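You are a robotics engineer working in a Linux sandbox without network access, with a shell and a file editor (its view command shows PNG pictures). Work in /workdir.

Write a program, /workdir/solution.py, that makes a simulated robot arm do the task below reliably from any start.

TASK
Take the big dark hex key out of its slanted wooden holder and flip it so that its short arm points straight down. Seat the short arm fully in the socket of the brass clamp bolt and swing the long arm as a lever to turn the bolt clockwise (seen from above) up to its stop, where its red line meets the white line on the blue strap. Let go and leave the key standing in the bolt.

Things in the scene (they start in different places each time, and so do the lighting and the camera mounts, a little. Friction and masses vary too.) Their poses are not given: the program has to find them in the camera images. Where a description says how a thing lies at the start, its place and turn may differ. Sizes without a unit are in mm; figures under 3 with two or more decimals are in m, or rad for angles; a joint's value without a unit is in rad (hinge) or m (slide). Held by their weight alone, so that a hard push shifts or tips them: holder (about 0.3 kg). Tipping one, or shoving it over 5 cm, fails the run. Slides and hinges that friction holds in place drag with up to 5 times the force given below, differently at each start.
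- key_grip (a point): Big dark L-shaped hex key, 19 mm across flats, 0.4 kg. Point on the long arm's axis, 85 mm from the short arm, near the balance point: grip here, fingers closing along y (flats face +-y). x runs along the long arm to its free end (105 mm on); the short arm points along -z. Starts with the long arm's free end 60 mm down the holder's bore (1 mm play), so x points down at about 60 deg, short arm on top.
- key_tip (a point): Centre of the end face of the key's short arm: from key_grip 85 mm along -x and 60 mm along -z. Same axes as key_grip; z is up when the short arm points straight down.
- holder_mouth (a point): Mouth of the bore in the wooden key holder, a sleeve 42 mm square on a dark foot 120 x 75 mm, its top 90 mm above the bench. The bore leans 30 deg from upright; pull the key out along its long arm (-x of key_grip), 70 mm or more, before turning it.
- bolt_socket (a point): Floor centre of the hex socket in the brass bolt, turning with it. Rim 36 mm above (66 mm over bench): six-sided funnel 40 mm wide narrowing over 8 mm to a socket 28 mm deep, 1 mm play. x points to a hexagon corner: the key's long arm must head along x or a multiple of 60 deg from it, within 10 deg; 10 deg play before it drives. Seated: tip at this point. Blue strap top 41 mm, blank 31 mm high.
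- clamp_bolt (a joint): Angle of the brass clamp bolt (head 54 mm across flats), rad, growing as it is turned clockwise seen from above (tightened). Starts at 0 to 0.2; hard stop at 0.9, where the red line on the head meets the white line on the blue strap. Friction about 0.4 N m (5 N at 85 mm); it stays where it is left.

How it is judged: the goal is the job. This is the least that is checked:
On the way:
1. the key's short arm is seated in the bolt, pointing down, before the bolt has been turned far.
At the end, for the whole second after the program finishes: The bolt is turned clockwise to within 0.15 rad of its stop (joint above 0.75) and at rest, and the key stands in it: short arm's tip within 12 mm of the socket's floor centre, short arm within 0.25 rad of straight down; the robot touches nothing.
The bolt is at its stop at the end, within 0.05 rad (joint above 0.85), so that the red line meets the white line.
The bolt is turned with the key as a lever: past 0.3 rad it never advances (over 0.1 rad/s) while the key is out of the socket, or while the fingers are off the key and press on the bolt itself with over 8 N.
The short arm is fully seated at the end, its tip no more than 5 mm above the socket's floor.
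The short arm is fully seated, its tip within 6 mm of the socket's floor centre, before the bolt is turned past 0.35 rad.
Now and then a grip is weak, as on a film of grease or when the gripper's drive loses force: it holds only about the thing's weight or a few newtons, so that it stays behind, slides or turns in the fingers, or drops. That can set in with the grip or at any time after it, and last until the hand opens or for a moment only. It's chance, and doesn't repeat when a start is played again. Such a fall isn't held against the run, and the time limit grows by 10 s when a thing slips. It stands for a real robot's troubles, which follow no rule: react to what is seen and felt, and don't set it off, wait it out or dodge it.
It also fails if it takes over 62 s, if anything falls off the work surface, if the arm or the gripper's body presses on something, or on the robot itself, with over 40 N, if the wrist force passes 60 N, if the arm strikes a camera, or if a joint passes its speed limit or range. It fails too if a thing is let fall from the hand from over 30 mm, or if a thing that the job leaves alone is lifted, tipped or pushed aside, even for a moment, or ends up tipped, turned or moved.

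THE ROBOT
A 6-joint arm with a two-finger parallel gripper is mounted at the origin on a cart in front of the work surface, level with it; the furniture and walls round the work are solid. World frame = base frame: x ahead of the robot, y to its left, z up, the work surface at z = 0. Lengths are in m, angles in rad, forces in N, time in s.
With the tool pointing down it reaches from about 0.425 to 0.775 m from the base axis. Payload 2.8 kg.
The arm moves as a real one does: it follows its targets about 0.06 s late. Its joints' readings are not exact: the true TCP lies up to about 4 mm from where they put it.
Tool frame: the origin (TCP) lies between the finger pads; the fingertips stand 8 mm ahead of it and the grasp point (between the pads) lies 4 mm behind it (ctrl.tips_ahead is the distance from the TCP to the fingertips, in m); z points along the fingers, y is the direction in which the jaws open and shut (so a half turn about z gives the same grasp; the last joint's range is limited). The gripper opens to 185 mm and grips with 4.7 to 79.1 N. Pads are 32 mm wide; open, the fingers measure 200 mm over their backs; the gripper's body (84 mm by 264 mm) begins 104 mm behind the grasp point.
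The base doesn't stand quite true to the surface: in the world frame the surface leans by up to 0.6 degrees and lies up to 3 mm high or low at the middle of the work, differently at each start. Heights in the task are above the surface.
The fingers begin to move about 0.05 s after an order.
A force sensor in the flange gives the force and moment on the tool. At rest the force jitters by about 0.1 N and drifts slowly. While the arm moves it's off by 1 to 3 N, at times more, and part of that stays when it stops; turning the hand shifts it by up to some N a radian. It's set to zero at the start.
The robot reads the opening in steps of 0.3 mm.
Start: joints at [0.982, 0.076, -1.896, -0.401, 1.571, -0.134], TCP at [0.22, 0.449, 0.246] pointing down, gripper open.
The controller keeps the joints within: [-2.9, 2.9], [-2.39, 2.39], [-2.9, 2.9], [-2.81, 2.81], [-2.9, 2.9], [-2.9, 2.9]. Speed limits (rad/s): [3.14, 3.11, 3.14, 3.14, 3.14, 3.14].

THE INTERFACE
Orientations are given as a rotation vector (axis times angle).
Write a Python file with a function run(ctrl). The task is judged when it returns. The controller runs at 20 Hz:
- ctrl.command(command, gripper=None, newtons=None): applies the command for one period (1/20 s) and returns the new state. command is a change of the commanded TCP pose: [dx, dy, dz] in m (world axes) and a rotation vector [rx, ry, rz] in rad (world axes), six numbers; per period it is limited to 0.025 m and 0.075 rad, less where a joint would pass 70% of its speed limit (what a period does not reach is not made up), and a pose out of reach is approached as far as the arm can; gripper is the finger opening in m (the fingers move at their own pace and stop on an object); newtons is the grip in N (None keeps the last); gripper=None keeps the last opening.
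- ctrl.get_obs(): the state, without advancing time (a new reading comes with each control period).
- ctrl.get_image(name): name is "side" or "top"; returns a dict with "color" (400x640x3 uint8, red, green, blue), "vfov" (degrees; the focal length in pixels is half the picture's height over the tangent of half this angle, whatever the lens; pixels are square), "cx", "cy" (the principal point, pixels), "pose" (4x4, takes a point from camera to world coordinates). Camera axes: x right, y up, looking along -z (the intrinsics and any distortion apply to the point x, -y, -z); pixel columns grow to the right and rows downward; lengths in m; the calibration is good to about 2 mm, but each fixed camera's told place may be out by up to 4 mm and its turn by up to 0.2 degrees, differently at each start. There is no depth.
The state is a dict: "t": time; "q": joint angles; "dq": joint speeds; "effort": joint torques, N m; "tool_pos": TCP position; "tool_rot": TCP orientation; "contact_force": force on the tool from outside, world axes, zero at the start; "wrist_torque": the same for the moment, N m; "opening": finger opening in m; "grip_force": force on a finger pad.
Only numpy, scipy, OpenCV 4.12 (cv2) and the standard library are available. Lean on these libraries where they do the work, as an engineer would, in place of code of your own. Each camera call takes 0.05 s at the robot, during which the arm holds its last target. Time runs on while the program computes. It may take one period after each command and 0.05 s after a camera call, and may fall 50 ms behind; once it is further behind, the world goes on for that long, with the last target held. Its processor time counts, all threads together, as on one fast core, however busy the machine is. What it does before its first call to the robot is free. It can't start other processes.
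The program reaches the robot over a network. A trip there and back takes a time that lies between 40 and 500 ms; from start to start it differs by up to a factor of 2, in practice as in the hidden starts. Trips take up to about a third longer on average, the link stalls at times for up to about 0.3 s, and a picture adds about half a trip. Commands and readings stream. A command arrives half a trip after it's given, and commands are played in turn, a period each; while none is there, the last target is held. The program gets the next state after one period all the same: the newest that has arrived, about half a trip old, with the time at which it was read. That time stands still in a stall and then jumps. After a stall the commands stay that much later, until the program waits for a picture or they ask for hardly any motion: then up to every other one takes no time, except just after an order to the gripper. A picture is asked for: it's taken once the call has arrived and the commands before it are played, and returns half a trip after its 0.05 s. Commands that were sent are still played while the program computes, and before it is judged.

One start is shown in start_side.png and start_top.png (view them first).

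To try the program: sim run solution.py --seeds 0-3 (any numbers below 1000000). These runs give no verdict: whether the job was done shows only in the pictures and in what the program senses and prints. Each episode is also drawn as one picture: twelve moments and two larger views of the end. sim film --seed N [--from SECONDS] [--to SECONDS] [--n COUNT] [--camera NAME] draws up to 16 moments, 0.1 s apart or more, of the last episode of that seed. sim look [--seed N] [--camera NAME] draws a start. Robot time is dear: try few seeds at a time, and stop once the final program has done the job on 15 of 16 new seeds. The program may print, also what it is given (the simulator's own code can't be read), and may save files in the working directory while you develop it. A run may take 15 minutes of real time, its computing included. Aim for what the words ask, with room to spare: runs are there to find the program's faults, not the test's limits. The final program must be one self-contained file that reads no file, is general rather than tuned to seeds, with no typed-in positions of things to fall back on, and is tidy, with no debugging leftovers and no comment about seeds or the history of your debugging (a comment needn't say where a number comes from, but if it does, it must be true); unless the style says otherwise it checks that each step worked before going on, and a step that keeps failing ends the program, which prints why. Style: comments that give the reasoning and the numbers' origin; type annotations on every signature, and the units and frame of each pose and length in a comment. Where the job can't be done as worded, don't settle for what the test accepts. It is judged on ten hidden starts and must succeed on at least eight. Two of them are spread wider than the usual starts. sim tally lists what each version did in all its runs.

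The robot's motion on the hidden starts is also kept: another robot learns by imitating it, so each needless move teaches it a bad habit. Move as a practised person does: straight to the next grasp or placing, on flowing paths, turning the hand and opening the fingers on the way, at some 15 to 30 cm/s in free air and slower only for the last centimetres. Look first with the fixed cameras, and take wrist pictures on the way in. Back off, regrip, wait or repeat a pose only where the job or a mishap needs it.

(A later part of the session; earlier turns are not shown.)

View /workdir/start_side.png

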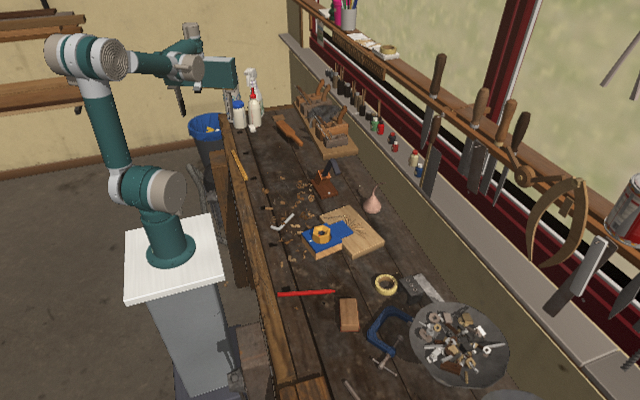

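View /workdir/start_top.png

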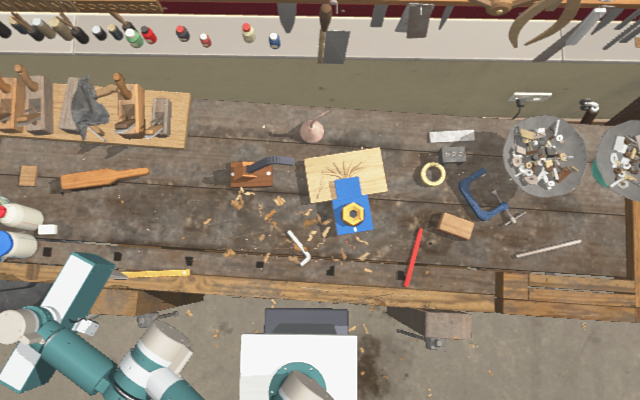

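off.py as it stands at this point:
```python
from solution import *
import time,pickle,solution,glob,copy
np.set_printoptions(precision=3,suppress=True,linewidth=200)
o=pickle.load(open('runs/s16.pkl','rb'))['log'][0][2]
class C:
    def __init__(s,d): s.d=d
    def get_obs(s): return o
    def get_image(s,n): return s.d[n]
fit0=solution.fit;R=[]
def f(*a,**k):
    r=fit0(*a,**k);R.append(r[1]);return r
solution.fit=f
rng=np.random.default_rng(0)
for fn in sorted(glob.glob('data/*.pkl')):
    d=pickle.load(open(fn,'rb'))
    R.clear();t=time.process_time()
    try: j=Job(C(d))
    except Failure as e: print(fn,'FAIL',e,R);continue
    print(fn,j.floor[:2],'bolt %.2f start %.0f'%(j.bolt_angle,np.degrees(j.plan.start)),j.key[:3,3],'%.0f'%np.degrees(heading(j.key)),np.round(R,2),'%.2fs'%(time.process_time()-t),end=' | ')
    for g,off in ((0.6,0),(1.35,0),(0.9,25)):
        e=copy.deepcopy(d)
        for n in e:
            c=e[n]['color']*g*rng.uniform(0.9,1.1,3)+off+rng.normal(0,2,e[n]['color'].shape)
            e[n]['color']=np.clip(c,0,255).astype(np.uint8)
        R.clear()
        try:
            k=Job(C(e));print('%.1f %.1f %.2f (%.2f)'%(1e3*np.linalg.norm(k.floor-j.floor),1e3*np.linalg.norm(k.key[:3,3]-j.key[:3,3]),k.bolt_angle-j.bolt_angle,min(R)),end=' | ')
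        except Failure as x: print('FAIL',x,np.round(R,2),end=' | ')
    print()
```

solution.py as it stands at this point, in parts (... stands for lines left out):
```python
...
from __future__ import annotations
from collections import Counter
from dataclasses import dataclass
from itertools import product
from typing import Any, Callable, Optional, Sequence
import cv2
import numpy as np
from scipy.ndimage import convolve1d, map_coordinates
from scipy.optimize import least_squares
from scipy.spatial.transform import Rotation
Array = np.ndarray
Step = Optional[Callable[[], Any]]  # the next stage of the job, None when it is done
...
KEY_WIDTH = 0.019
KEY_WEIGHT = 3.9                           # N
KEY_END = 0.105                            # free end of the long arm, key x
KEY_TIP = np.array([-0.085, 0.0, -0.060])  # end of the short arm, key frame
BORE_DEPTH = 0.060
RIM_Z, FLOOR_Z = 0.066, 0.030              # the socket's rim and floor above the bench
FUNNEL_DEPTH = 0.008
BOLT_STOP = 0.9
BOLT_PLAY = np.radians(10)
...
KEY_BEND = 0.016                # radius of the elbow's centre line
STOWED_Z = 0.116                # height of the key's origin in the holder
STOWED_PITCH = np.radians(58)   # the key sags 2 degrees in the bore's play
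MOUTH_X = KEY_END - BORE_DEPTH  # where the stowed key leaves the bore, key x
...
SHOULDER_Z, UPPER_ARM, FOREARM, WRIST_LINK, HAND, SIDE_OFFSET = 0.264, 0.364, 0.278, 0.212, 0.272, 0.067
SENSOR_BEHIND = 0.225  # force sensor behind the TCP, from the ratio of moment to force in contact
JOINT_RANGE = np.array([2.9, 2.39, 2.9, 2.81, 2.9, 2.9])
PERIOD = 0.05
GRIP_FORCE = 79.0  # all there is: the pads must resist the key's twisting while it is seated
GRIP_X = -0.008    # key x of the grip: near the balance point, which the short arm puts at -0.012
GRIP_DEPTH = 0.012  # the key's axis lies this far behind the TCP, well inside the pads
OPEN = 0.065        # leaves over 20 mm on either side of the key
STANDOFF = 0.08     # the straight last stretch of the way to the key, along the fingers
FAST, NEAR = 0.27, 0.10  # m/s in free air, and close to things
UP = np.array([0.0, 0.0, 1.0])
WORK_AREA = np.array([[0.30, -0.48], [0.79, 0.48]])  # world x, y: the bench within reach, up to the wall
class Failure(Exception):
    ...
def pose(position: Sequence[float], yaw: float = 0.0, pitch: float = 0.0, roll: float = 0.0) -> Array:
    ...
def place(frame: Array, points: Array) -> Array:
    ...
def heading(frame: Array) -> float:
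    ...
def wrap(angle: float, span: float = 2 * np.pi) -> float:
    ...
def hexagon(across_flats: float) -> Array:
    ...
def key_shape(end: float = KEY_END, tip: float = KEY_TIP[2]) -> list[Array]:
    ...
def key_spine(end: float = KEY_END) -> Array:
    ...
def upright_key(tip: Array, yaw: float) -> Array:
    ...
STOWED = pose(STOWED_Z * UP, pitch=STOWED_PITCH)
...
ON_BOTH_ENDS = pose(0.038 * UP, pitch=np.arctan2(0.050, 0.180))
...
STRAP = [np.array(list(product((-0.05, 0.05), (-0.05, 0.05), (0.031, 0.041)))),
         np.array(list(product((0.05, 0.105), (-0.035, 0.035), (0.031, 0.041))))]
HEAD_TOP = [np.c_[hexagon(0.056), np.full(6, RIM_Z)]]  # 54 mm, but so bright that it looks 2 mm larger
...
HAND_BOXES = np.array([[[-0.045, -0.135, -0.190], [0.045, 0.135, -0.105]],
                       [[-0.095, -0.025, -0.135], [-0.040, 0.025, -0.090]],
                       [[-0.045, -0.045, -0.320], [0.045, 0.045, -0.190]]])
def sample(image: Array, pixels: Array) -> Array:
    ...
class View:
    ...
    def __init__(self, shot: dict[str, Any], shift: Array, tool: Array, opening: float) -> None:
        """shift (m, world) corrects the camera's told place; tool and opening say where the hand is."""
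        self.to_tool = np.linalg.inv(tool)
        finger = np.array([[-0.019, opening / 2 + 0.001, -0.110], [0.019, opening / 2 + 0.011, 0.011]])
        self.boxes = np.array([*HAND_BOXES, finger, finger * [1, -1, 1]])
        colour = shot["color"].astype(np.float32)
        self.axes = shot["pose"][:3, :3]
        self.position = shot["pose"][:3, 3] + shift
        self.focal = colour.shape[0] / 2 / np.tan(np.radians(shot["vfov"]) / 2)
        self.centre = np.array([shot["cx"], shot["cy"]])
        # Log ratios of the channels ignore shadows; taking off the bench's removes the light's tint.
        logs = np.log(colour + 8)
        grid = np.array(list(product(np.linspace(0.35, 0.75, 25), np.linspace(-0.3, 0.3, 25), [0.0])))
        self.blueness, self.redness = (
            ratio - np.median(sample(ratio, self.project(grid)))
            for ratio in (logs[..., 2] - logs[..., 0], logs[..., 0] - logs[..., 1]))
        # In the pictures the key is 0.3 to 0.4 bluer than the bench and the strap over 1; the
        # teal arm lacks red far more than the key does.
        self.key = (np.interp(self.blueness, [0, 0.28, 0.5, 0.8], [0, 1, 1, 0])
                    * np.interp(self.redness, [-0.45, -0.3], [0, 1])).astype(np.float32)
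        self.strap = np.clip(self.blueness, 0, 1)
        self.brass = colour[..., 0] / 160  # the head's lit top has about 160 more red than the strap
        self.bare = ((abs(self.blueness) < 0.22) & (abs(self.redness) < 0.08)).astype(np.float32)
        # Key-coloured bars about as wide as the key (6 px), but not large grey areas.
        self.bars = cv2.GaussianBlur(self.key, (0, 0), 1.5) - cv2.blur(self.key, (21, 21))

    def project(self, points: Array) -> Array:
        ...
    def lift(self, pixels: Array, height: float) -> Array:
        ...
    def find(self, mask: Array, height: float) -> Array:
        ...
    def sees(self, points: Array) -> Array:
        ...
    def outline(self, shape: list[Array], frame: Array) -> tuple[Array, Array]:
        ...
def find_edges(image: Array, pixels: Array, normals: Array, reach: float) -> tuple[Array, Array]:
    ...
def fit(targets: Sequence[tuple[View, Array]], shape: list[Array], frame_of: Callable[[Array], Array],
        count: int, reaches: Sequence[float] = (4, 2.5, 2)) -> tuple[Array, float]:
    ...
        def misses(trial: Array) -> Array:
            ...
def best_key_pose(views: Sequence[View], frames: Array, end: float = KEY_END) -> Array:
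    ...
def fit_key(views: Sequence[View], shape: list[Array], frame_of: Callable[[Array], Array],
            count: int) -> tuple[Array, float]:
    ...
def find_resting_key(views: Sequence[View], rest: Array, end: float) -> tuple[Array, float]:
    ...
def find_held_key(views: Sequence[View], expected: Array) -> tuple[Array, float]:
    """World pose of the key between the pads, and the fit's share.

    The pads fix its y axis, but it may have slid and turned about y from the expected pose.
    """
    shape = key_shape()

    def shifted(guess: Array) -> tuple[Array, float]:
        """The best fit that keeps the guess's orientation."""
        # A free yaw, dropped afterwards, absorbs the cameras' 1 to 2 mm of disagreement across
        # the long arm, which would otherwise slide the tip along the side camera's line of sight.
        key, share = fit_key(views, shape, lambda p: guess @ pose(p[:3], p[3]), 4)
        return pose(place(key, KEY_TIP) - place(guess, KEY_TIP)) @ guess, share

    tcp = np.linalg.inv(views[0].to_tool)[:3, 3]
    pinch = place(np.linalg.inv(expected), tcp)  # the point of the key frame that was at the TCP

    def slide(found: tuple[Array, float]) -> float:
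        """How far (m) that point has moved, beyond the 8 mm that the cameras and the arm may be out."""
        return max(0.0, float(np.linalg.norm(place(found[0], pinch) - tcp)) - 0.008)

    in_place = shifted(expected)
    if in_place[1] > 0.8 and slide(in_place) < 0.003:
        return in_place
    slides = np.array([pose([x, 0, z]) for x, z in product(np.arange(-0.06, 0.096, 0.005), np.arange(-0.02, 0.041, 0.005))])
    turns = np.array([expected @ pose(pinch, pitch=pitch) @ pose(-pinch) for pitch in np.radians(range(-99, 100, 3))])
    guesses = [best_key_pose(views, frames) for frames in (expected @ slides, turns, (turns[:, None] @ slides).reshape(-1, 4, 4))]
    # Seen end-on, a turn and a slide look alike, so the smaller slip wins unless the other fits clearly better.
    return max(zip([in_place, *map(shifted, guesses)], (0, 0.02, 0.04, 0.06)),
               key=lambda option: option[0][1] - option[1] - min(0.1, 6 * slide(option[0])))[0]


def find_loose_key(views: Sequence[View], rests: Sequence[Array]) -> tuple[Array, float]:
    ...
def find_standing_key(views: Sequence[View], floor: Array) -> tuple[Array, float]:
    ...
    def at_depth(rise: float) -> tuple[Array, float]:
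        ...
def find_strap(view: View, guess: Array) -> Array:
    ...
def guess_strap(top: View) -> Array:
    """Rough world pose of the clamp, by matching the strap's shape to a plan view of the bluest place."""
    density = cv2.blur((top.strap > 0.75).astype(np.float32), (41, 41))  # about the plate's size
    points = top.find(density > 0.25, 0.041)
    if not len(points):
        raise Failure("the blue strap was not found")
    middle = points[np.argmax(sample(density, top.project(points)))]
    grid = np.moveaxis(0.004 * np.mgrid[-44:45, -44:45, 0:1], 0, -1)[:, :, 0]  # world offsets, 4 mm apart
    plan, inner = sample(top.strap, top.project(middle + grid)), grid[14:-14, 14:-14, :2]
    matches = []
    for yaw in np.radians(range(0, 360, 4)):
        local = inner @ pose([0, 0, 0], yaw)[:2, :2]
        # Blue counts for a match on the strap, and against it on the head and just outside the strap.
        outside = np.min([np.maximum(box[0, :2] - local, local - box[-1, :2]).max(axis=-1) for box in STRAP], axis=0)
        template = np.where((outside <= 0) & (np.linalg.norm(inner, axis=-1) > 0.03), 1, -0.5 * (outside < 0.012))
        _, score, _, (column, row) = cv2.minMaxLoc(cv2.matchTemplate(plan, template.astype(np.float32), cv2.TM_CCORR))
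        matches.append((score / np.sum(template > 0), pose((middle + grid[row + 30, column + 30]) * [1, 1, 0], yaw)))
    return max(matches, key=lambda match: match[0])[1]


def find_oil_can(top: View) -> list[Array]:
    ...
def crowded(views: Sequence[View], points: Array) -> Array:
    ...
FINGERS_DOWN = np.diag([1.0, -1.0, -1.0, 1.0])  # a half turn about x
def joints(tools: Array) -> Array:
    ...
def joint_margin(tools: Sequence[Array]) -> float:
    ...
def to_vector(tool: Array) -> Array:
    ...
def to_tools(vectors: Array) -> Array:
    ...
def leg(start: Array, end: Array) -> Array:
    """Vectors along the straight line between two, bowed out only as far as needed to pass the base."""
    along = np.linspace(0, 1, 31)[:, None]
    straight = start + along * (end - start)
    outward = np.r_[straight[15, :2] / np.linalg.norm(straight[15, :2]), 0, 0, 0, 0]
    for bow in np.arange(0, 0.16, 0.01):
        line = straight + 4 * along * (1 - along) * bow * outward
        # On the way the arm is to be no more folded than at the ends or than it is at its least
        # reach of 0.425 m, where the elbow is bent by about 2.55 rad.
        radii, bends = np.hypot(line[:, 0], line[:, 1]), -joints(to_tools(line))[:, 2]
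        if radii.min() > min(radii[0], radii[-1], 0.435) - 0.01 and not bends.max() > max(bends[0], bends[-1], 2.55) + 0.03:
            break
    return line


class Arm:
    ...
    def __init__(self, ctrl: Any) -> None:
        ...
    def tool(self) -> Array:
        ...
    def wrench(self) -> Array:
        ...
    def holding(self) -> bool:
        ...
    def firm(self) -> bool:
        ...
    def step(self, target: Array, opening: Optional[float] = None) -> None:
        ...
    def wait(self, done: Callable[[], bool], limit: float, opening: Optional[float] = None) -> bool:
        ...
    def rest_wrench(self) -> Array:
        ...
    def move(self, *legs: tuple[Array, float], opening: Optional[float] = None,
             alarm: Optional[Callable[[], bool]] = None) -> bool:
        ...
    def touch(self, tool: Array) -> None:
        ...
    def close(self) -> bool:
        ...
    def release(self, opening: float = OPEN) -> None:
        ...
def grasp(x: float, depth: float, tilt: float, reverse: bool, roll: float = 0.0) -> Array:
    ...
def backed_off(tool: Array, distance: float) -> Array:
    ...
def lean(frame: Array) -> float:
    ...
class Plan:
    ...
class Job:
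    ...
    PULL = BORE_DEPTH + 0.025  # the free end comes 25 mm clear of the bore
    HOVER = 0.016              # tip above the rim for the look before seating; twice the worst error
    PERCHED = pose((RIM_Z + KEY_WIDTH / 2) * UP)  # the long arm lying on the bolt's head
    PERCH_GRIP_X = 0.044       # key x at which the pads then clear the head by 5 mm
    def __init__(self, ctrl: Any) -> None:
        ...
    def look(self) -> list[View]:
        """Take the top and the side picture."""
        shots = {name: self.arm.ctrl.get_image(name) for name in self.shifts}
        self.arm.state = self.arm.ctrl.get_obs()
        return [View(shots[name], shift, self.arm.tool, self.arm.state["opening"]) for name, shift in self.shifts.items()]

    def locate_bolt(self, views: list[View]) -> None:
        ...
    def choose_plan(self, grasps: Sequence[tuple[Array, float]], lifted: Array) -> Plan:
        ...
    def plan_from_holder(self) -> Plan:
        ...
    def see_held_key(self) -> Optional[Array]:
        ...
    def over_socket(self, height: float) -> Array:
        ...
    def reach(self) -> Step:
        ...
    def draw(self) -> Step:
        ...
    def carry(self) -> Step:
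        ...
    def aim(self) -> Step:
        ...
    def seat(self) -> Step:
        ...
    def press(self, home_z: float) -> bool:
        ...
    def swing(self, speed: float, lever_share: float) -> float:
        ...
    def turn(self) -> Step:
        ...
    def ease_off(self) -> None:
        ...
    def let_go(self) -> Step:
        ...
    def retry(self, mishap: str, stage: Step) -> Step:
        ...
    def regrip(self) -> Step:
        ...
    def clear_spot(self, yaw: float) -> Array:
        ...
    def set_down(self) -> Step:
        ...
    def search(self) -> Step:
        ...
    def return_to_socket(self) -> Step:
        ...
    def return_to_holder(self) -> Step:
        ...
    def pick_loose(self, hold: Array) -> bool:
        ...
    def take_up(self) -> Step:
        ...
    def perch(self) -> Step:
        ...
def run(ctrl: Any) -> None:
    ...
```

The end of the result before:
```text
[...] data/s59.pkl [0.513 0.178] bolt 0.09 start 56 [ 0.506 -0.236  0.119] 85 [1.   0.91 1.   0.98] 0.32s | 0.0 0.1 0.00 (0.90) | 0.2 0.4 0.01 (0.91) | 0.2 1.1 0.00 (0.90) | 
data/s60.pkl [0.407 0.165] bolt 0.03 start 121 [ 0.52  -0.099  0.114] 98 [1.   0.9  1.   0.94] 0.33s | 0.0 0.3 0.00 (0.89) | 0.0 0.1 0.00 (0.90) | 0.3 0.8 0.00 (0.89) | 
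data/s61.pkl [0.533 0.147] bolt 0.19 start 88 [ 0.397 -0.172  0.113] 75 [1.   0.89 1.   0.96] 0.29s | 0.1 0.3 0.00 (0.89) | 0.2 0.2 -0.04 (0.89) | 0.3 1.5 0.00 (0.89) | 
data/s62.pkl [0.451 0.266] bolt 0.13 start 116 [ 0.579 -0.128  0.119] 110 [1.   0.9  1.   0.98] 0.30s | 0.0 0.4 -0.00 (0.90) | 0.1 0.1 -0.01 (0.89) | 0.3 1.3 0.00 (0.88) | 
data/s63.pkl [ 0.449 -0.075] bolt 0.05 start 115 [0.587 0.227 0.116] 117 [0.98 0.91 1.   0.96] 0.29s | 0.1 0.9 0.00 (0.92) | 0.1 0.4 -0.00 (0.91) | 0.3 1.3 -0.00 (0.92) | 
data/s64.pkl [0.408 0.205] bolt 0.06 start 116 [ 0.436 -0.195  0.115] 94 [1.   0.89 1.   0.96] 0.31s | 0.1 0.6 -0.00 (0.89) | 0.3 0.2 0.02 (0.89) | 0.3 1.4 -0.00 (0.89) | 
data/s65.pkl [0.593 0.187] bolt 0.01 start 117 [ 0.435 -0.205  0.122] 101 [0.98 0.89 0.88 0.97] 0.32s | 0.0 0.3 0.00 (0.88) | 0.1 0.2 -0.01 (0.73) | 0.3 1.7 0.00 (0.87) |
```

```bash
cd /workdir && sed -i 's/density = cv2.blur((top.strap > 0.75).astype(np.float32), (41, 41))/density = cv2.blur((top.strap > 0.5).astype(np.float32), (41, 41))/' solution.py && python3 off.py > o2.txt; grep -c FAIL o2.txt; grep -E 's21|s42' o2.txt; python3 - <<'E'
from solution import *
import pickle,glob
T=pose([0.22,0.449,0.246])@FINGERS_DOWN
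r=[]
for f in sorted(glob.glob('data/*.pkl')):
    d=pickle.load(open(f,'rb'));v=View(d['top'],np.zeros(3),T,0.18);g=guess_strap(v)
    r.append(sample(v.blueness,v.project(place(g,[[0.07,0,0.041]])))[0])
print(np.round(sorted(r),2))
E
python3 -m pyflakes solution.py; awk 'length>120{print FILENAME":"FNR": "length}' solution.py
```

```text
0
data/s21.pkl [ 0.409 -0.109] bolt 0.05 start 45 [0.501 0.123 0.114] 71 [0.96 0.92 1.   0.94] 0.29s | 0.1 0.6 -0.00 (0.92) | 0.3 0.2 0.01 (0.88) | 0.2 1.0 -0.00 (0.89) | 
data/s42.pkl [ 0.449 -0.093] bolt 0.14 start 129 [0.449 0.226 0.119] 111 [0.97 0.91 1.   0.97] 0.31s | 0.0 0.1 -0.00 (0.90) | 0.1 0.5 -0.01 (0.90) | 0.2 1.2 -0.00 (0.90) | 
[0.92 0.98 0.99 0.99 0.99 1.   1.01 1.02 1.03 1.03 1.03 1.03 1.05 1.09
 1.13 1.13 1.13 1.14 1.14 1.15 1.15 1.16 1.16 1.17 1.17 1.17 1.18 1.18
 1.18 1.18 1.19 1.19 1.19 1.2  1.2  1.2  1.2  1.21 1.21 1.22 1.25]
solution.py:313: 124
solution.py:315: 130
solution.py:454: 124
solution.py:622: 122
```

```bash
cd /workdir && python3 - <<'E'
s=open('solution.py').read()
def r(a,b):
    global s
    assert s.count(a)==1,a
    s=s.replace(a,b)
r("than the bench and the strap over 1; the","than the bench and the strap about 1; the")
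r("""    slides = np.array([pose([x, 0, z]) for x, z in product(np.arange(-0.06, 0.096, 0.005), np.arange(-0.02, 0.041, 0.005))])
""","""    slides = np.array([pose([x, 0, z])
                       for x, z in product(np.arange(-0.06, 0.096, 0.005), np.arange(-0.02, 0.041, 0.005))])
""")
r("""    guesses = [best_key_pose(views, frames) for frames in (expected @ slides, turns, (turns[:, None] @ slides).reshape(-1, 4, 4))]
""","""    guesses = [best_key_pose(views, frames)
               for frames in (expected @ slides, turns, (turns[:, None] @ slides).reshape(-1, 4, 4))]
""")
r("""        if radii.min() > min(radii[0], radii[-1], 0.435) - 0.01 and not bends.max() > max(bends[0], bends[-1], 2.55) + 0.03:
""","""        folded = bends.max() > max(bends[0], bends[-1], 2.55) + 0.03
        if radii.min() > min(radii[0], radii[-1], 0.435) - 0.01 and not folded:
""")
r("""        return [View(shots[name], shift, self.arm.tool, self.arm.state["opening"]) for name, shift in self.shifts.items()]
""","""        return [View(shots[name], shift, self.arm.tool, self.arm.state["opening"])
                for name, shift in self.shifts.items()]
""")
open('solution.py','w').write(s)
E
python3 -m pyflakes solution.py; awk 'length>120' solution.py; for c in $(grep -oE '^[A-Z_, ]+ =' solution.py | tr -d '=,'); do n=$(grep -cw $c solution.py); [ $n -lt 2 ] && echo unused $c; done; sim run solution.py --seeds 42; sim run solution.py --seeds 100-103
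```

```text
seed 42: ran (15.68 s, 0.37 s of it while the program computed)
  peaks (forces smoothed over 0.04 s; joint_speed as a share of its limit): {'wrist_N': 24.72, 'joint_speed': 0.51}
  printed:
    Done: the bolt is at its stop and the key stands in it.
seed 42 drawn, picture: /workdir/pics/film_98_42.png
1 run
seed 100: ran (17.95 s, 0.4 s of it while the program computed)
  peaks (forces smoothed over 0.04 s; joint_speed as a share of its limit): {'wrist_N': 17.13, 'joint_speed': 0.48}
  printed:
    Done: the bolt is at its stop and the key stands in it.
seed 101: ran (16.89 s, 0.39 s of it while the program computed)
  peaks (forces smoothed over 0.04 s; joint_speed as a share of its limit): {'wrist_N': 27.92, 'joint_speed': 0.49}
  printed:
    Done: the bolt is at its stop and the key stands in it.
seed 102: ran (19.86 s, 0.34 s of it while the program computed)
  peaks (forces smoothed over 0.04 s; joint_speed as a share of its limit): {'wrist_N': 15.64, 'joint_speed': 0.39}
  printed:
    Done: the bolt is at its stop and the key stands in it.
seed 103: ran (15.92 s, 0.48 s of it while the program computed)
  peaks (forces smoothed over 0.04 s; joint_speed as a share of its limit): {'wrist_N': 23.37, 'joint_speed': 0.37}
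  printed:
    Done: the bolt is at its stop and the key stands in it.
seed 100 drawn, picture: /workdir/pics/film_102_100.png
seed 101 drawn, picture: /workdir/pics/film_102_101.png
seed 102 drawn, picture: /workdir/pics/film_102_102.png
seed 103 drawn, picture: /workdir/pics/film_102_103.png
4 run
```

View /workdir/pics/film_102_101.png

```bash
cd /workdir && sim run solution.py --seeds 104-109
```

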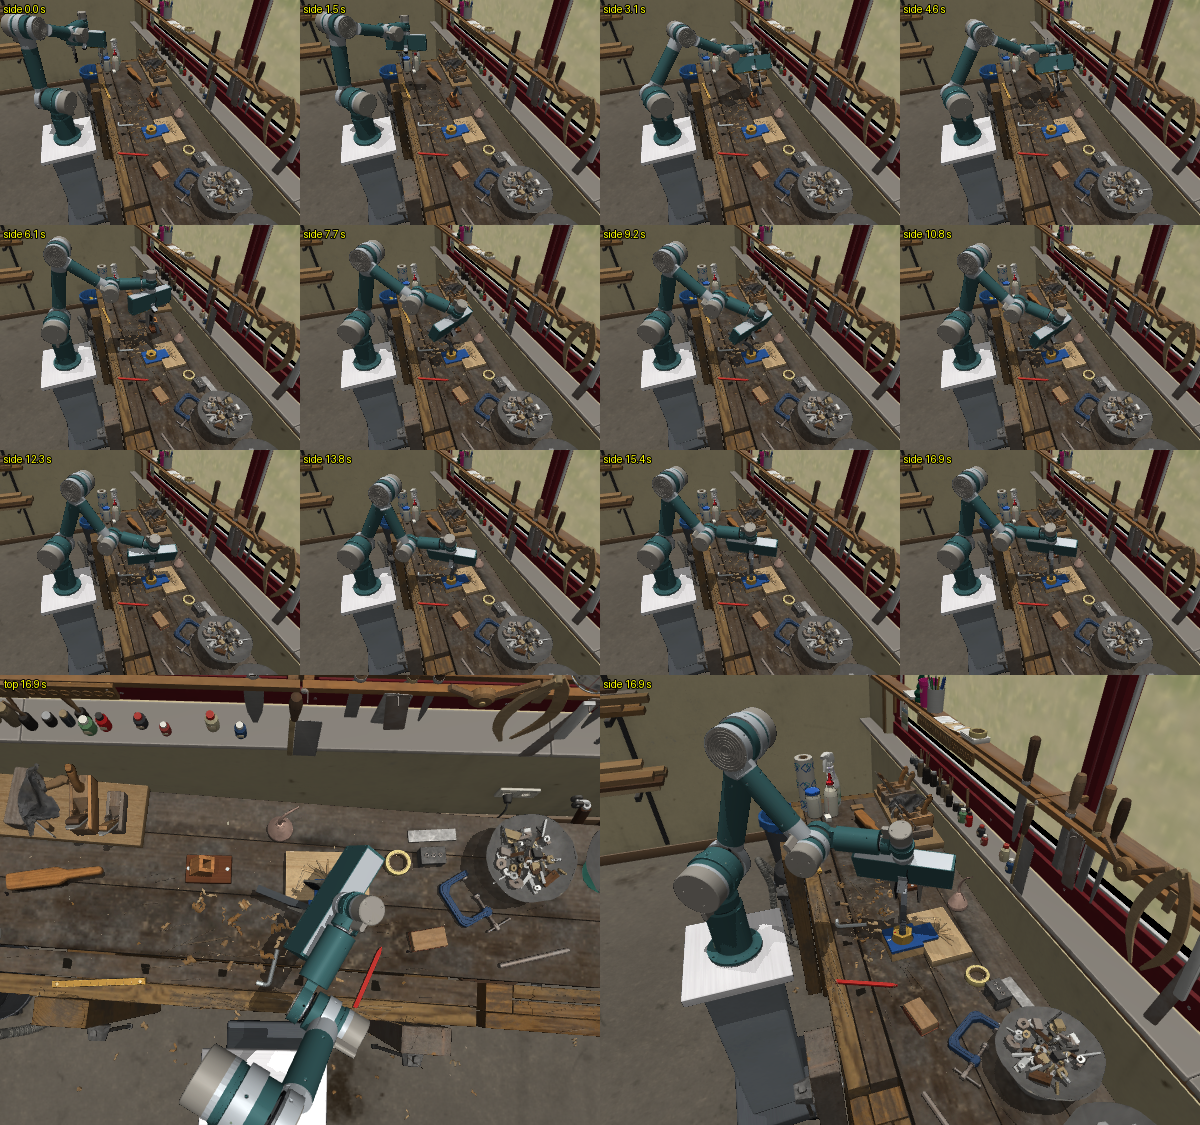

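```text
seed 104: ran (15.85 s, 0.39 s of it while the program computed)
  peaks (forces smoothed over 0.04 s; joint_speed as a share of its limit): {'wrist_N': 26.36, 'joint_speed': 0.5}
  printed:
    Done: the bolt is at its stop and the key stands in it.
seed 105: ran (16.48 s, 0.46 s of it while the program computed)
  peaks (forces smoothed over 0.04 s; joint_speed as a share of its limit): {'wrist_N': 21.59, 'joint_speed': 0.41}
  printed:
    Done: the bolt is at its stop and the key stands in it.
seed 106: ran (18.77 s, 0.37 s of it while the program computed)
  peaks (forces smoothed over 0.04 s; joint_speed as a share of its limit): {'wrist_N': 16.46, 'joint_speed': 0.22}
  printed:
    Done: the bolt is at its stop and the key stands in it.
seed 107: ran (15.97 s, 0.51 s of it while the program computed)
  peaks (forces smoothed over 0.04 s; joint_speed as a share of its limit): {'wrist_N': 22.99, 'joint_speed': 0.41}
  printed:
    Done: the bolt is at its stop and the key stands in it.
seed 108: ran (16.92 s, 0.67 s of it while the program computed)
  peaks (forces smoothed over 0.04 s; joint_speed as a share of its limit): {'wrist_N': 15.5, 'joint_speed': 0.39}
  printed:
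    Done: the bolt is at its stop and the key stands in it.
seed 109: ran (17.54 s, 0.59 s of it while the program computed)
  peaks (forces smoothed over 0.04 s; joint_speed as a share of its limit): {'wrist_N': 13.72, 'joint_speed': 0.52}
  printed:
    Done: the bolt is at its stop and the key stands in it.
seed 104 drawn, picture: /workdir/pics/film_108_104.png
seed 105 drawn, picture: /workdir/pics/film_108_105.png
seed 106 drawn, picture: /workdir/pics/film_108_106.png
seed 107 drawn, picture: /workdir/pics/film_108_107.png
seed 108 drawn, picture: /workdir/pics/film_108_108.png
seed 109 drawn, picture: /workdir/pics/film_108_109.png
6 run
```

```bash
cd /workdir && sim run solution.py --seeds 110-115; sim tally | tail -30; sim film --help 2>&1 | head -20
```

```text
seed 110: ran (18.49 s, 0.46 s of it while the program computed)
  peaks (forces smoothed over 0.04 s; joint_speed as a share of its limit): {'wrist_N': 17.1, 'joint_speed': 0.35}
  printed:
    Done: the bolt is at its stop and the key stands in it.
seed 111: ran (18.53 s, 0.38 s of it while the program computed)
  peaks (forces smoothed over 0.04 s; joint_speed as a share of its limit): {'wrist_N': 17.35, 'joint_speed': 0.29}
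  printed:
    Done: the bolt is at its stop and the key stands in it.
seed 112: ran (20.93 s, 0.43 s of it while the program computed)
  peaks (forces smoothed over 0.04 s; joint_speed as a share of its limit): {'wrist_N': 18.36, 'joint_speed': 0.38}
  printed:
    Done: the bolt is at its stop and the key stands in it.
seed 113: ran (16.18 s, 0.38 s of it while the program computed)
  peaks (forces smoothed over 0.04 s; joint_speed as a share of its limit): {'wrist_N': 22.91, 'joint_speed': 0.43}
  printed:
    Done: the bolt is at its stop and the key stands in it.
seed 114: ran (18.02 s, 0.45 s of it while the program computed)
  peaks (forces smoothed over 0.04 s; joint_speed as a share of its limit): {'wrist_N': 16.34, 'joint_speed': 0.26}
  printed:
    Done: the bolt is at its stop and the key stands in it.
seed 115: ran (17.91 s, 0.36 s of it while the program computed)
  peaks (forces smoothed over 0.04 s; joint_speed as a share of its limit): {'wrist_N': 16.09, 'joint_speed': 0.33}
  printed:
    Done: the bolt is at its stop and the key stands in it.
seed 110 drawn, picture: /workdir/pics/film_114_110.png
seed 111 drawn, picture: /workdir/pics/film_114_111.png
seed 112 drawn, picture: /workdir/pics/film_114_112.png
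seed 113 drawn, picture: /workdir/pics/film_114_113.png
seed 114 drawn, picture: /workdir/pics/film_114_114.png
seed 115 drawn, picture: /workdir/pics/film_114_115.png
6 run
versions 1-13: 83 runs
version 14, dev.py: 2 runs, on seeds 39-40; peak wrist force 60 N, highest fall 27 mm, largest shift of a thing to be left alone 4 mm
version 15, dev.py: 1 runs, on seeds 32; peak wrist force 16 N, highest fall 0 mm, largest shift of a thing to be left alone 1 mm
version 16, dev.py: 1 runs, on seeds 35; peak wrist force 14 N, highest fall 0 mm, largest shift of a thing to be left alone 6 mm
version 17, dev.py: 1 runs, on seeds 39; peak wrist force 53 N, highest fall 12 mm, largest shift of a thing to be left alone 2 mm
version 18, dev.py: 1 runs, on seeds 36; peak wrist force 19 N, highest fall 82 mm, largest shift of a thing to be left alone 4 mm
version 19, dev.py: 2 runs, on seeds 41-42; peak wrist force 15 N, highest fall 0 mm, largest shift of a thing to be left alone 4 mm
version 20, dev.py: 1 runs, on seeds 43; peak wrist force 16 N, highest fall 0 mm, largest shift of a thing to be left alone 4 mm
version 21, dev.py: 1 runs, on seeds 44; peak wrist force 12 N, highest fall 10 mm, largest shift of a thing to be left alone 2 mm
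version 22, dev.py: 1 runs, on seeds 45; peak wrist force 15 N, highest fall 0 mm, largest shift of a thing to be left alone 3 mm
version 23, dev.py: 1 runs, on seeds 39; peak wrist force 13 N, highest fall 85 mm, largest shift of a thing to be left alone 2 mm
version 24, dev.py: 2 runs, on seeds 46-47; peak wrist force 36 N, highest fall 171 mm, largest shift of a thing to be left alone 41 mm
version 25, solution.py as it stands: 17 runs, on seeds 42,100-115; peak wrist force 28 N, highest fall 0 mm, largest shift of a thing to be left alone 6 mm
usage: sim film [-h] [--seed SEED] [--from START] [--to STOP] [--n N]
                [--camera CAMERA]

options:
  -h, --help       show this help message and exit
  --seed SEED
  --from START
  --to STOP
  --n N
  --camera CAMERA
```

```bash
cd /workdir && python3 - <<'E'
import cv2,glob,numpy as np
T=[]
for s in range(100,116):
    f=sorted(glob.glob('pics/film_*_%d.png'%s))[-1]
    im=cv2.imread(f);side=im[675:,600:].astype(np.float32)
    l=np.log(side+8);m=((l[...,0]-l[...,2])>1.0).astype(np.float32);m[:120]=0;m[:,:230]=0
    y=((side[...,2]>150)&(side[...,0]<0.45*side[...,2])&(side[...,1]>0.65*side[...,2])).astype(np.float32)
    _,_,_,(u,v)=cv2.minMaxLoc(cv2.blur(m,(41,41))*cv2.blur(y,(15,15)))
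    c=cv2.resize(im[675+v-42:675+v+24,600+u-33:600+u+33],(396,396),interpolation=cv2.INTER_CUBIC)
    cv2.putText(c,str(s),(4,24),0,0.8,(0,255,255),2);T.append(c)
cv2.imwrite('z.png',np.vstack([np.hstack(T[i:i+4]) for i in range(0,16,4)]))
E
```

View /workdir/z.png

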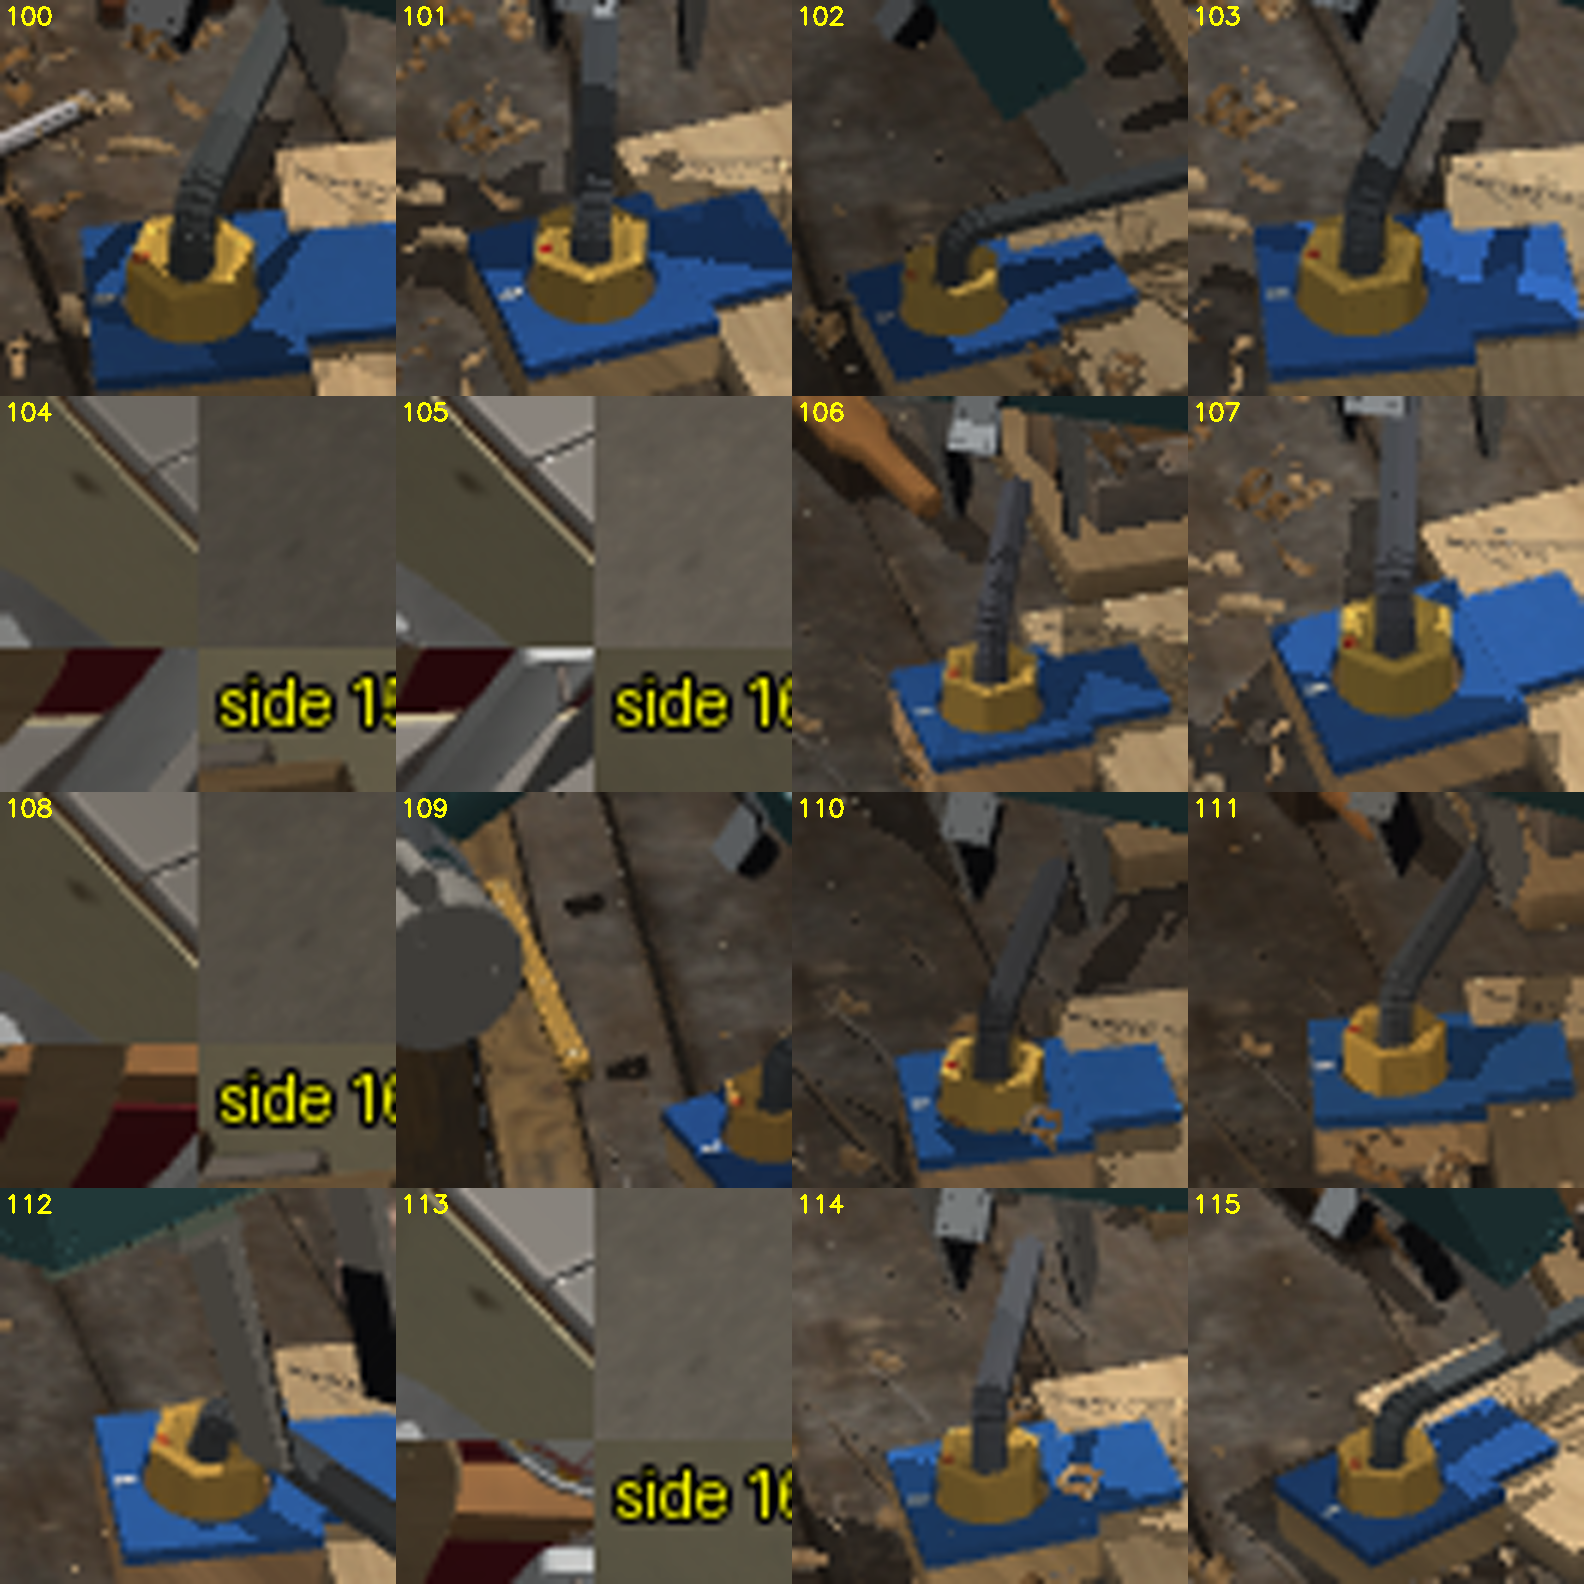

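```bash
cd /workdir && python3 - <<'E'
import cv2,glob,numpy as np
T=[]
for s in (104,105,108,109,113):
    im=cv2.imread(sorted(glob.glob('pics/film_*_%d.png'%s))[-1])
    c=cv2.resize(im[675+150:675+320,600+220:600+390],(595,595),interpolation=cv2.INTER_CUBIC)
    cv2.putText(c,str(s),(4,24),0,0.8,(0,255,255),2);T.append(c)
T.append(0*c)
cv2.imwrite('z.png',np.vstack([np.hstack(T[:3]),np.hstack(T[3:])]))
E
```

View /workdir/z.png

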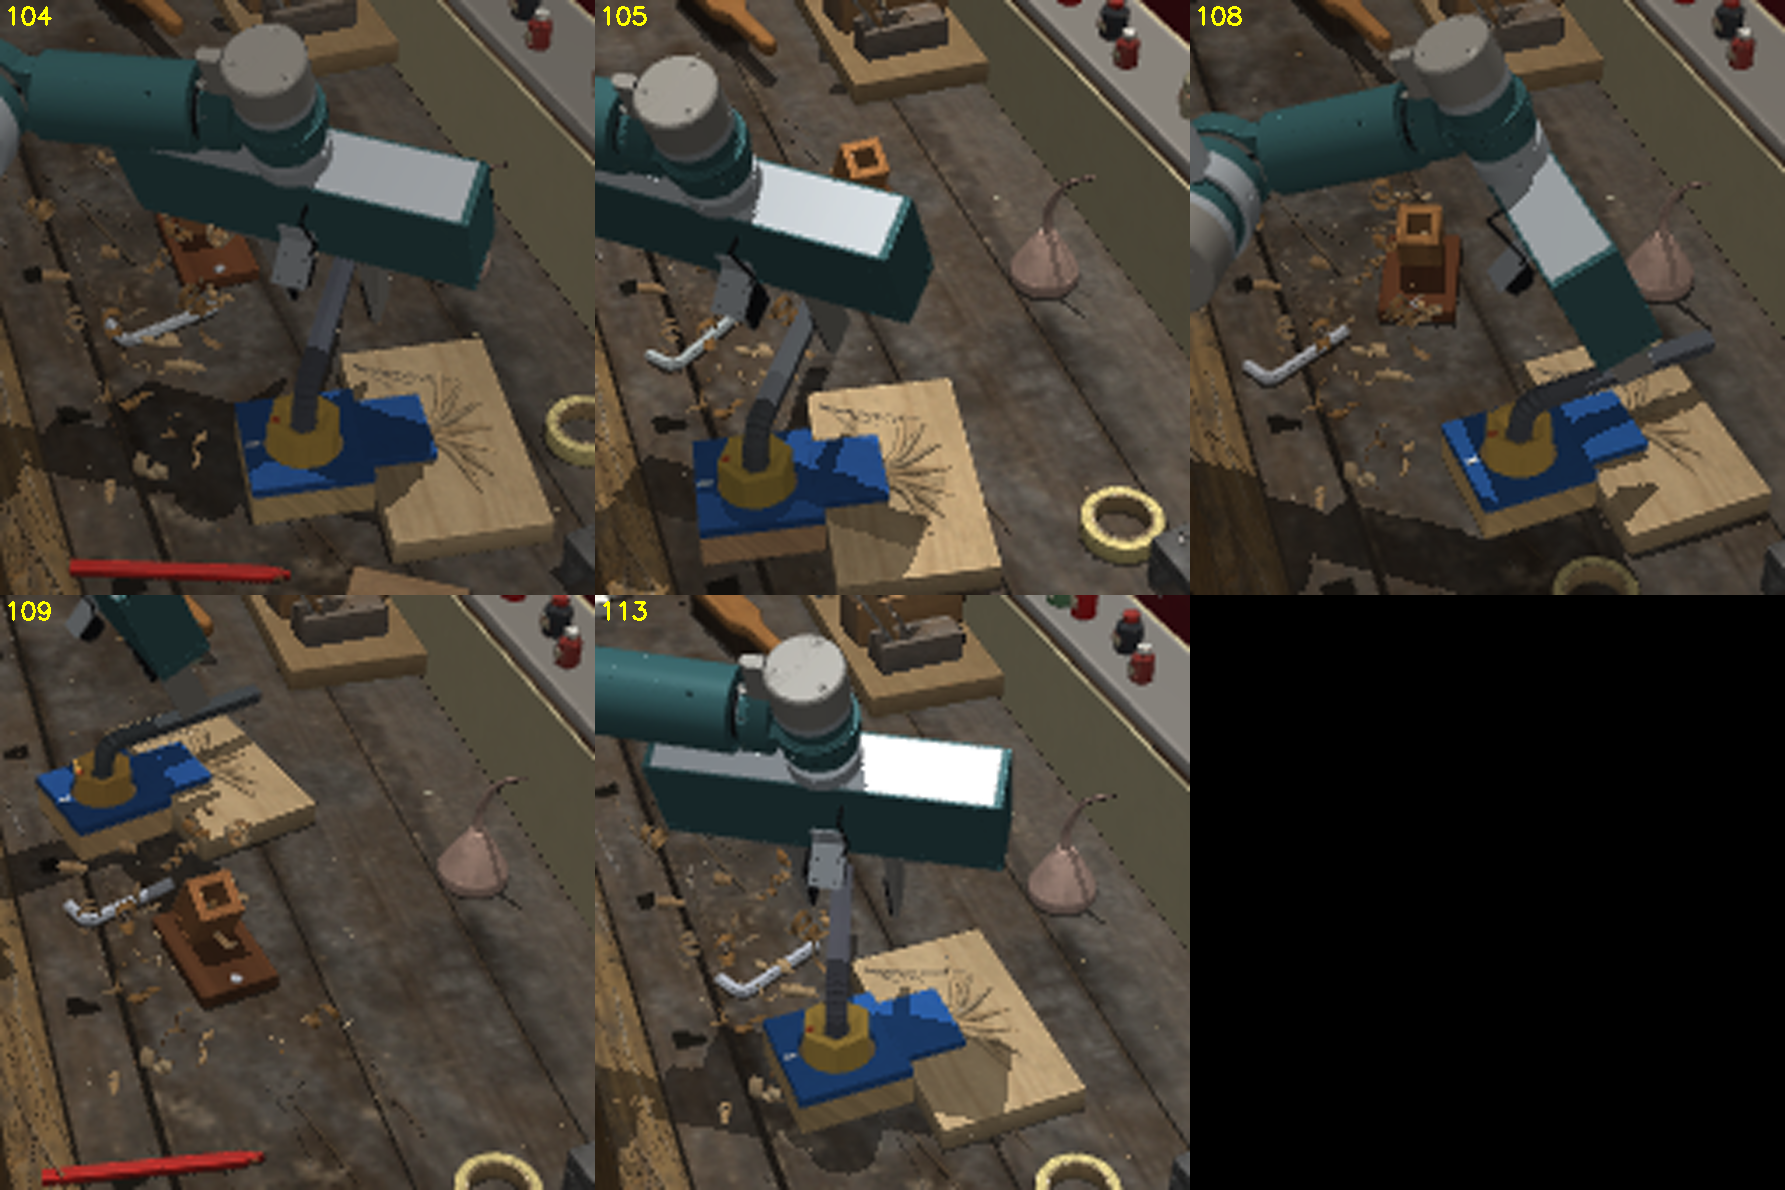

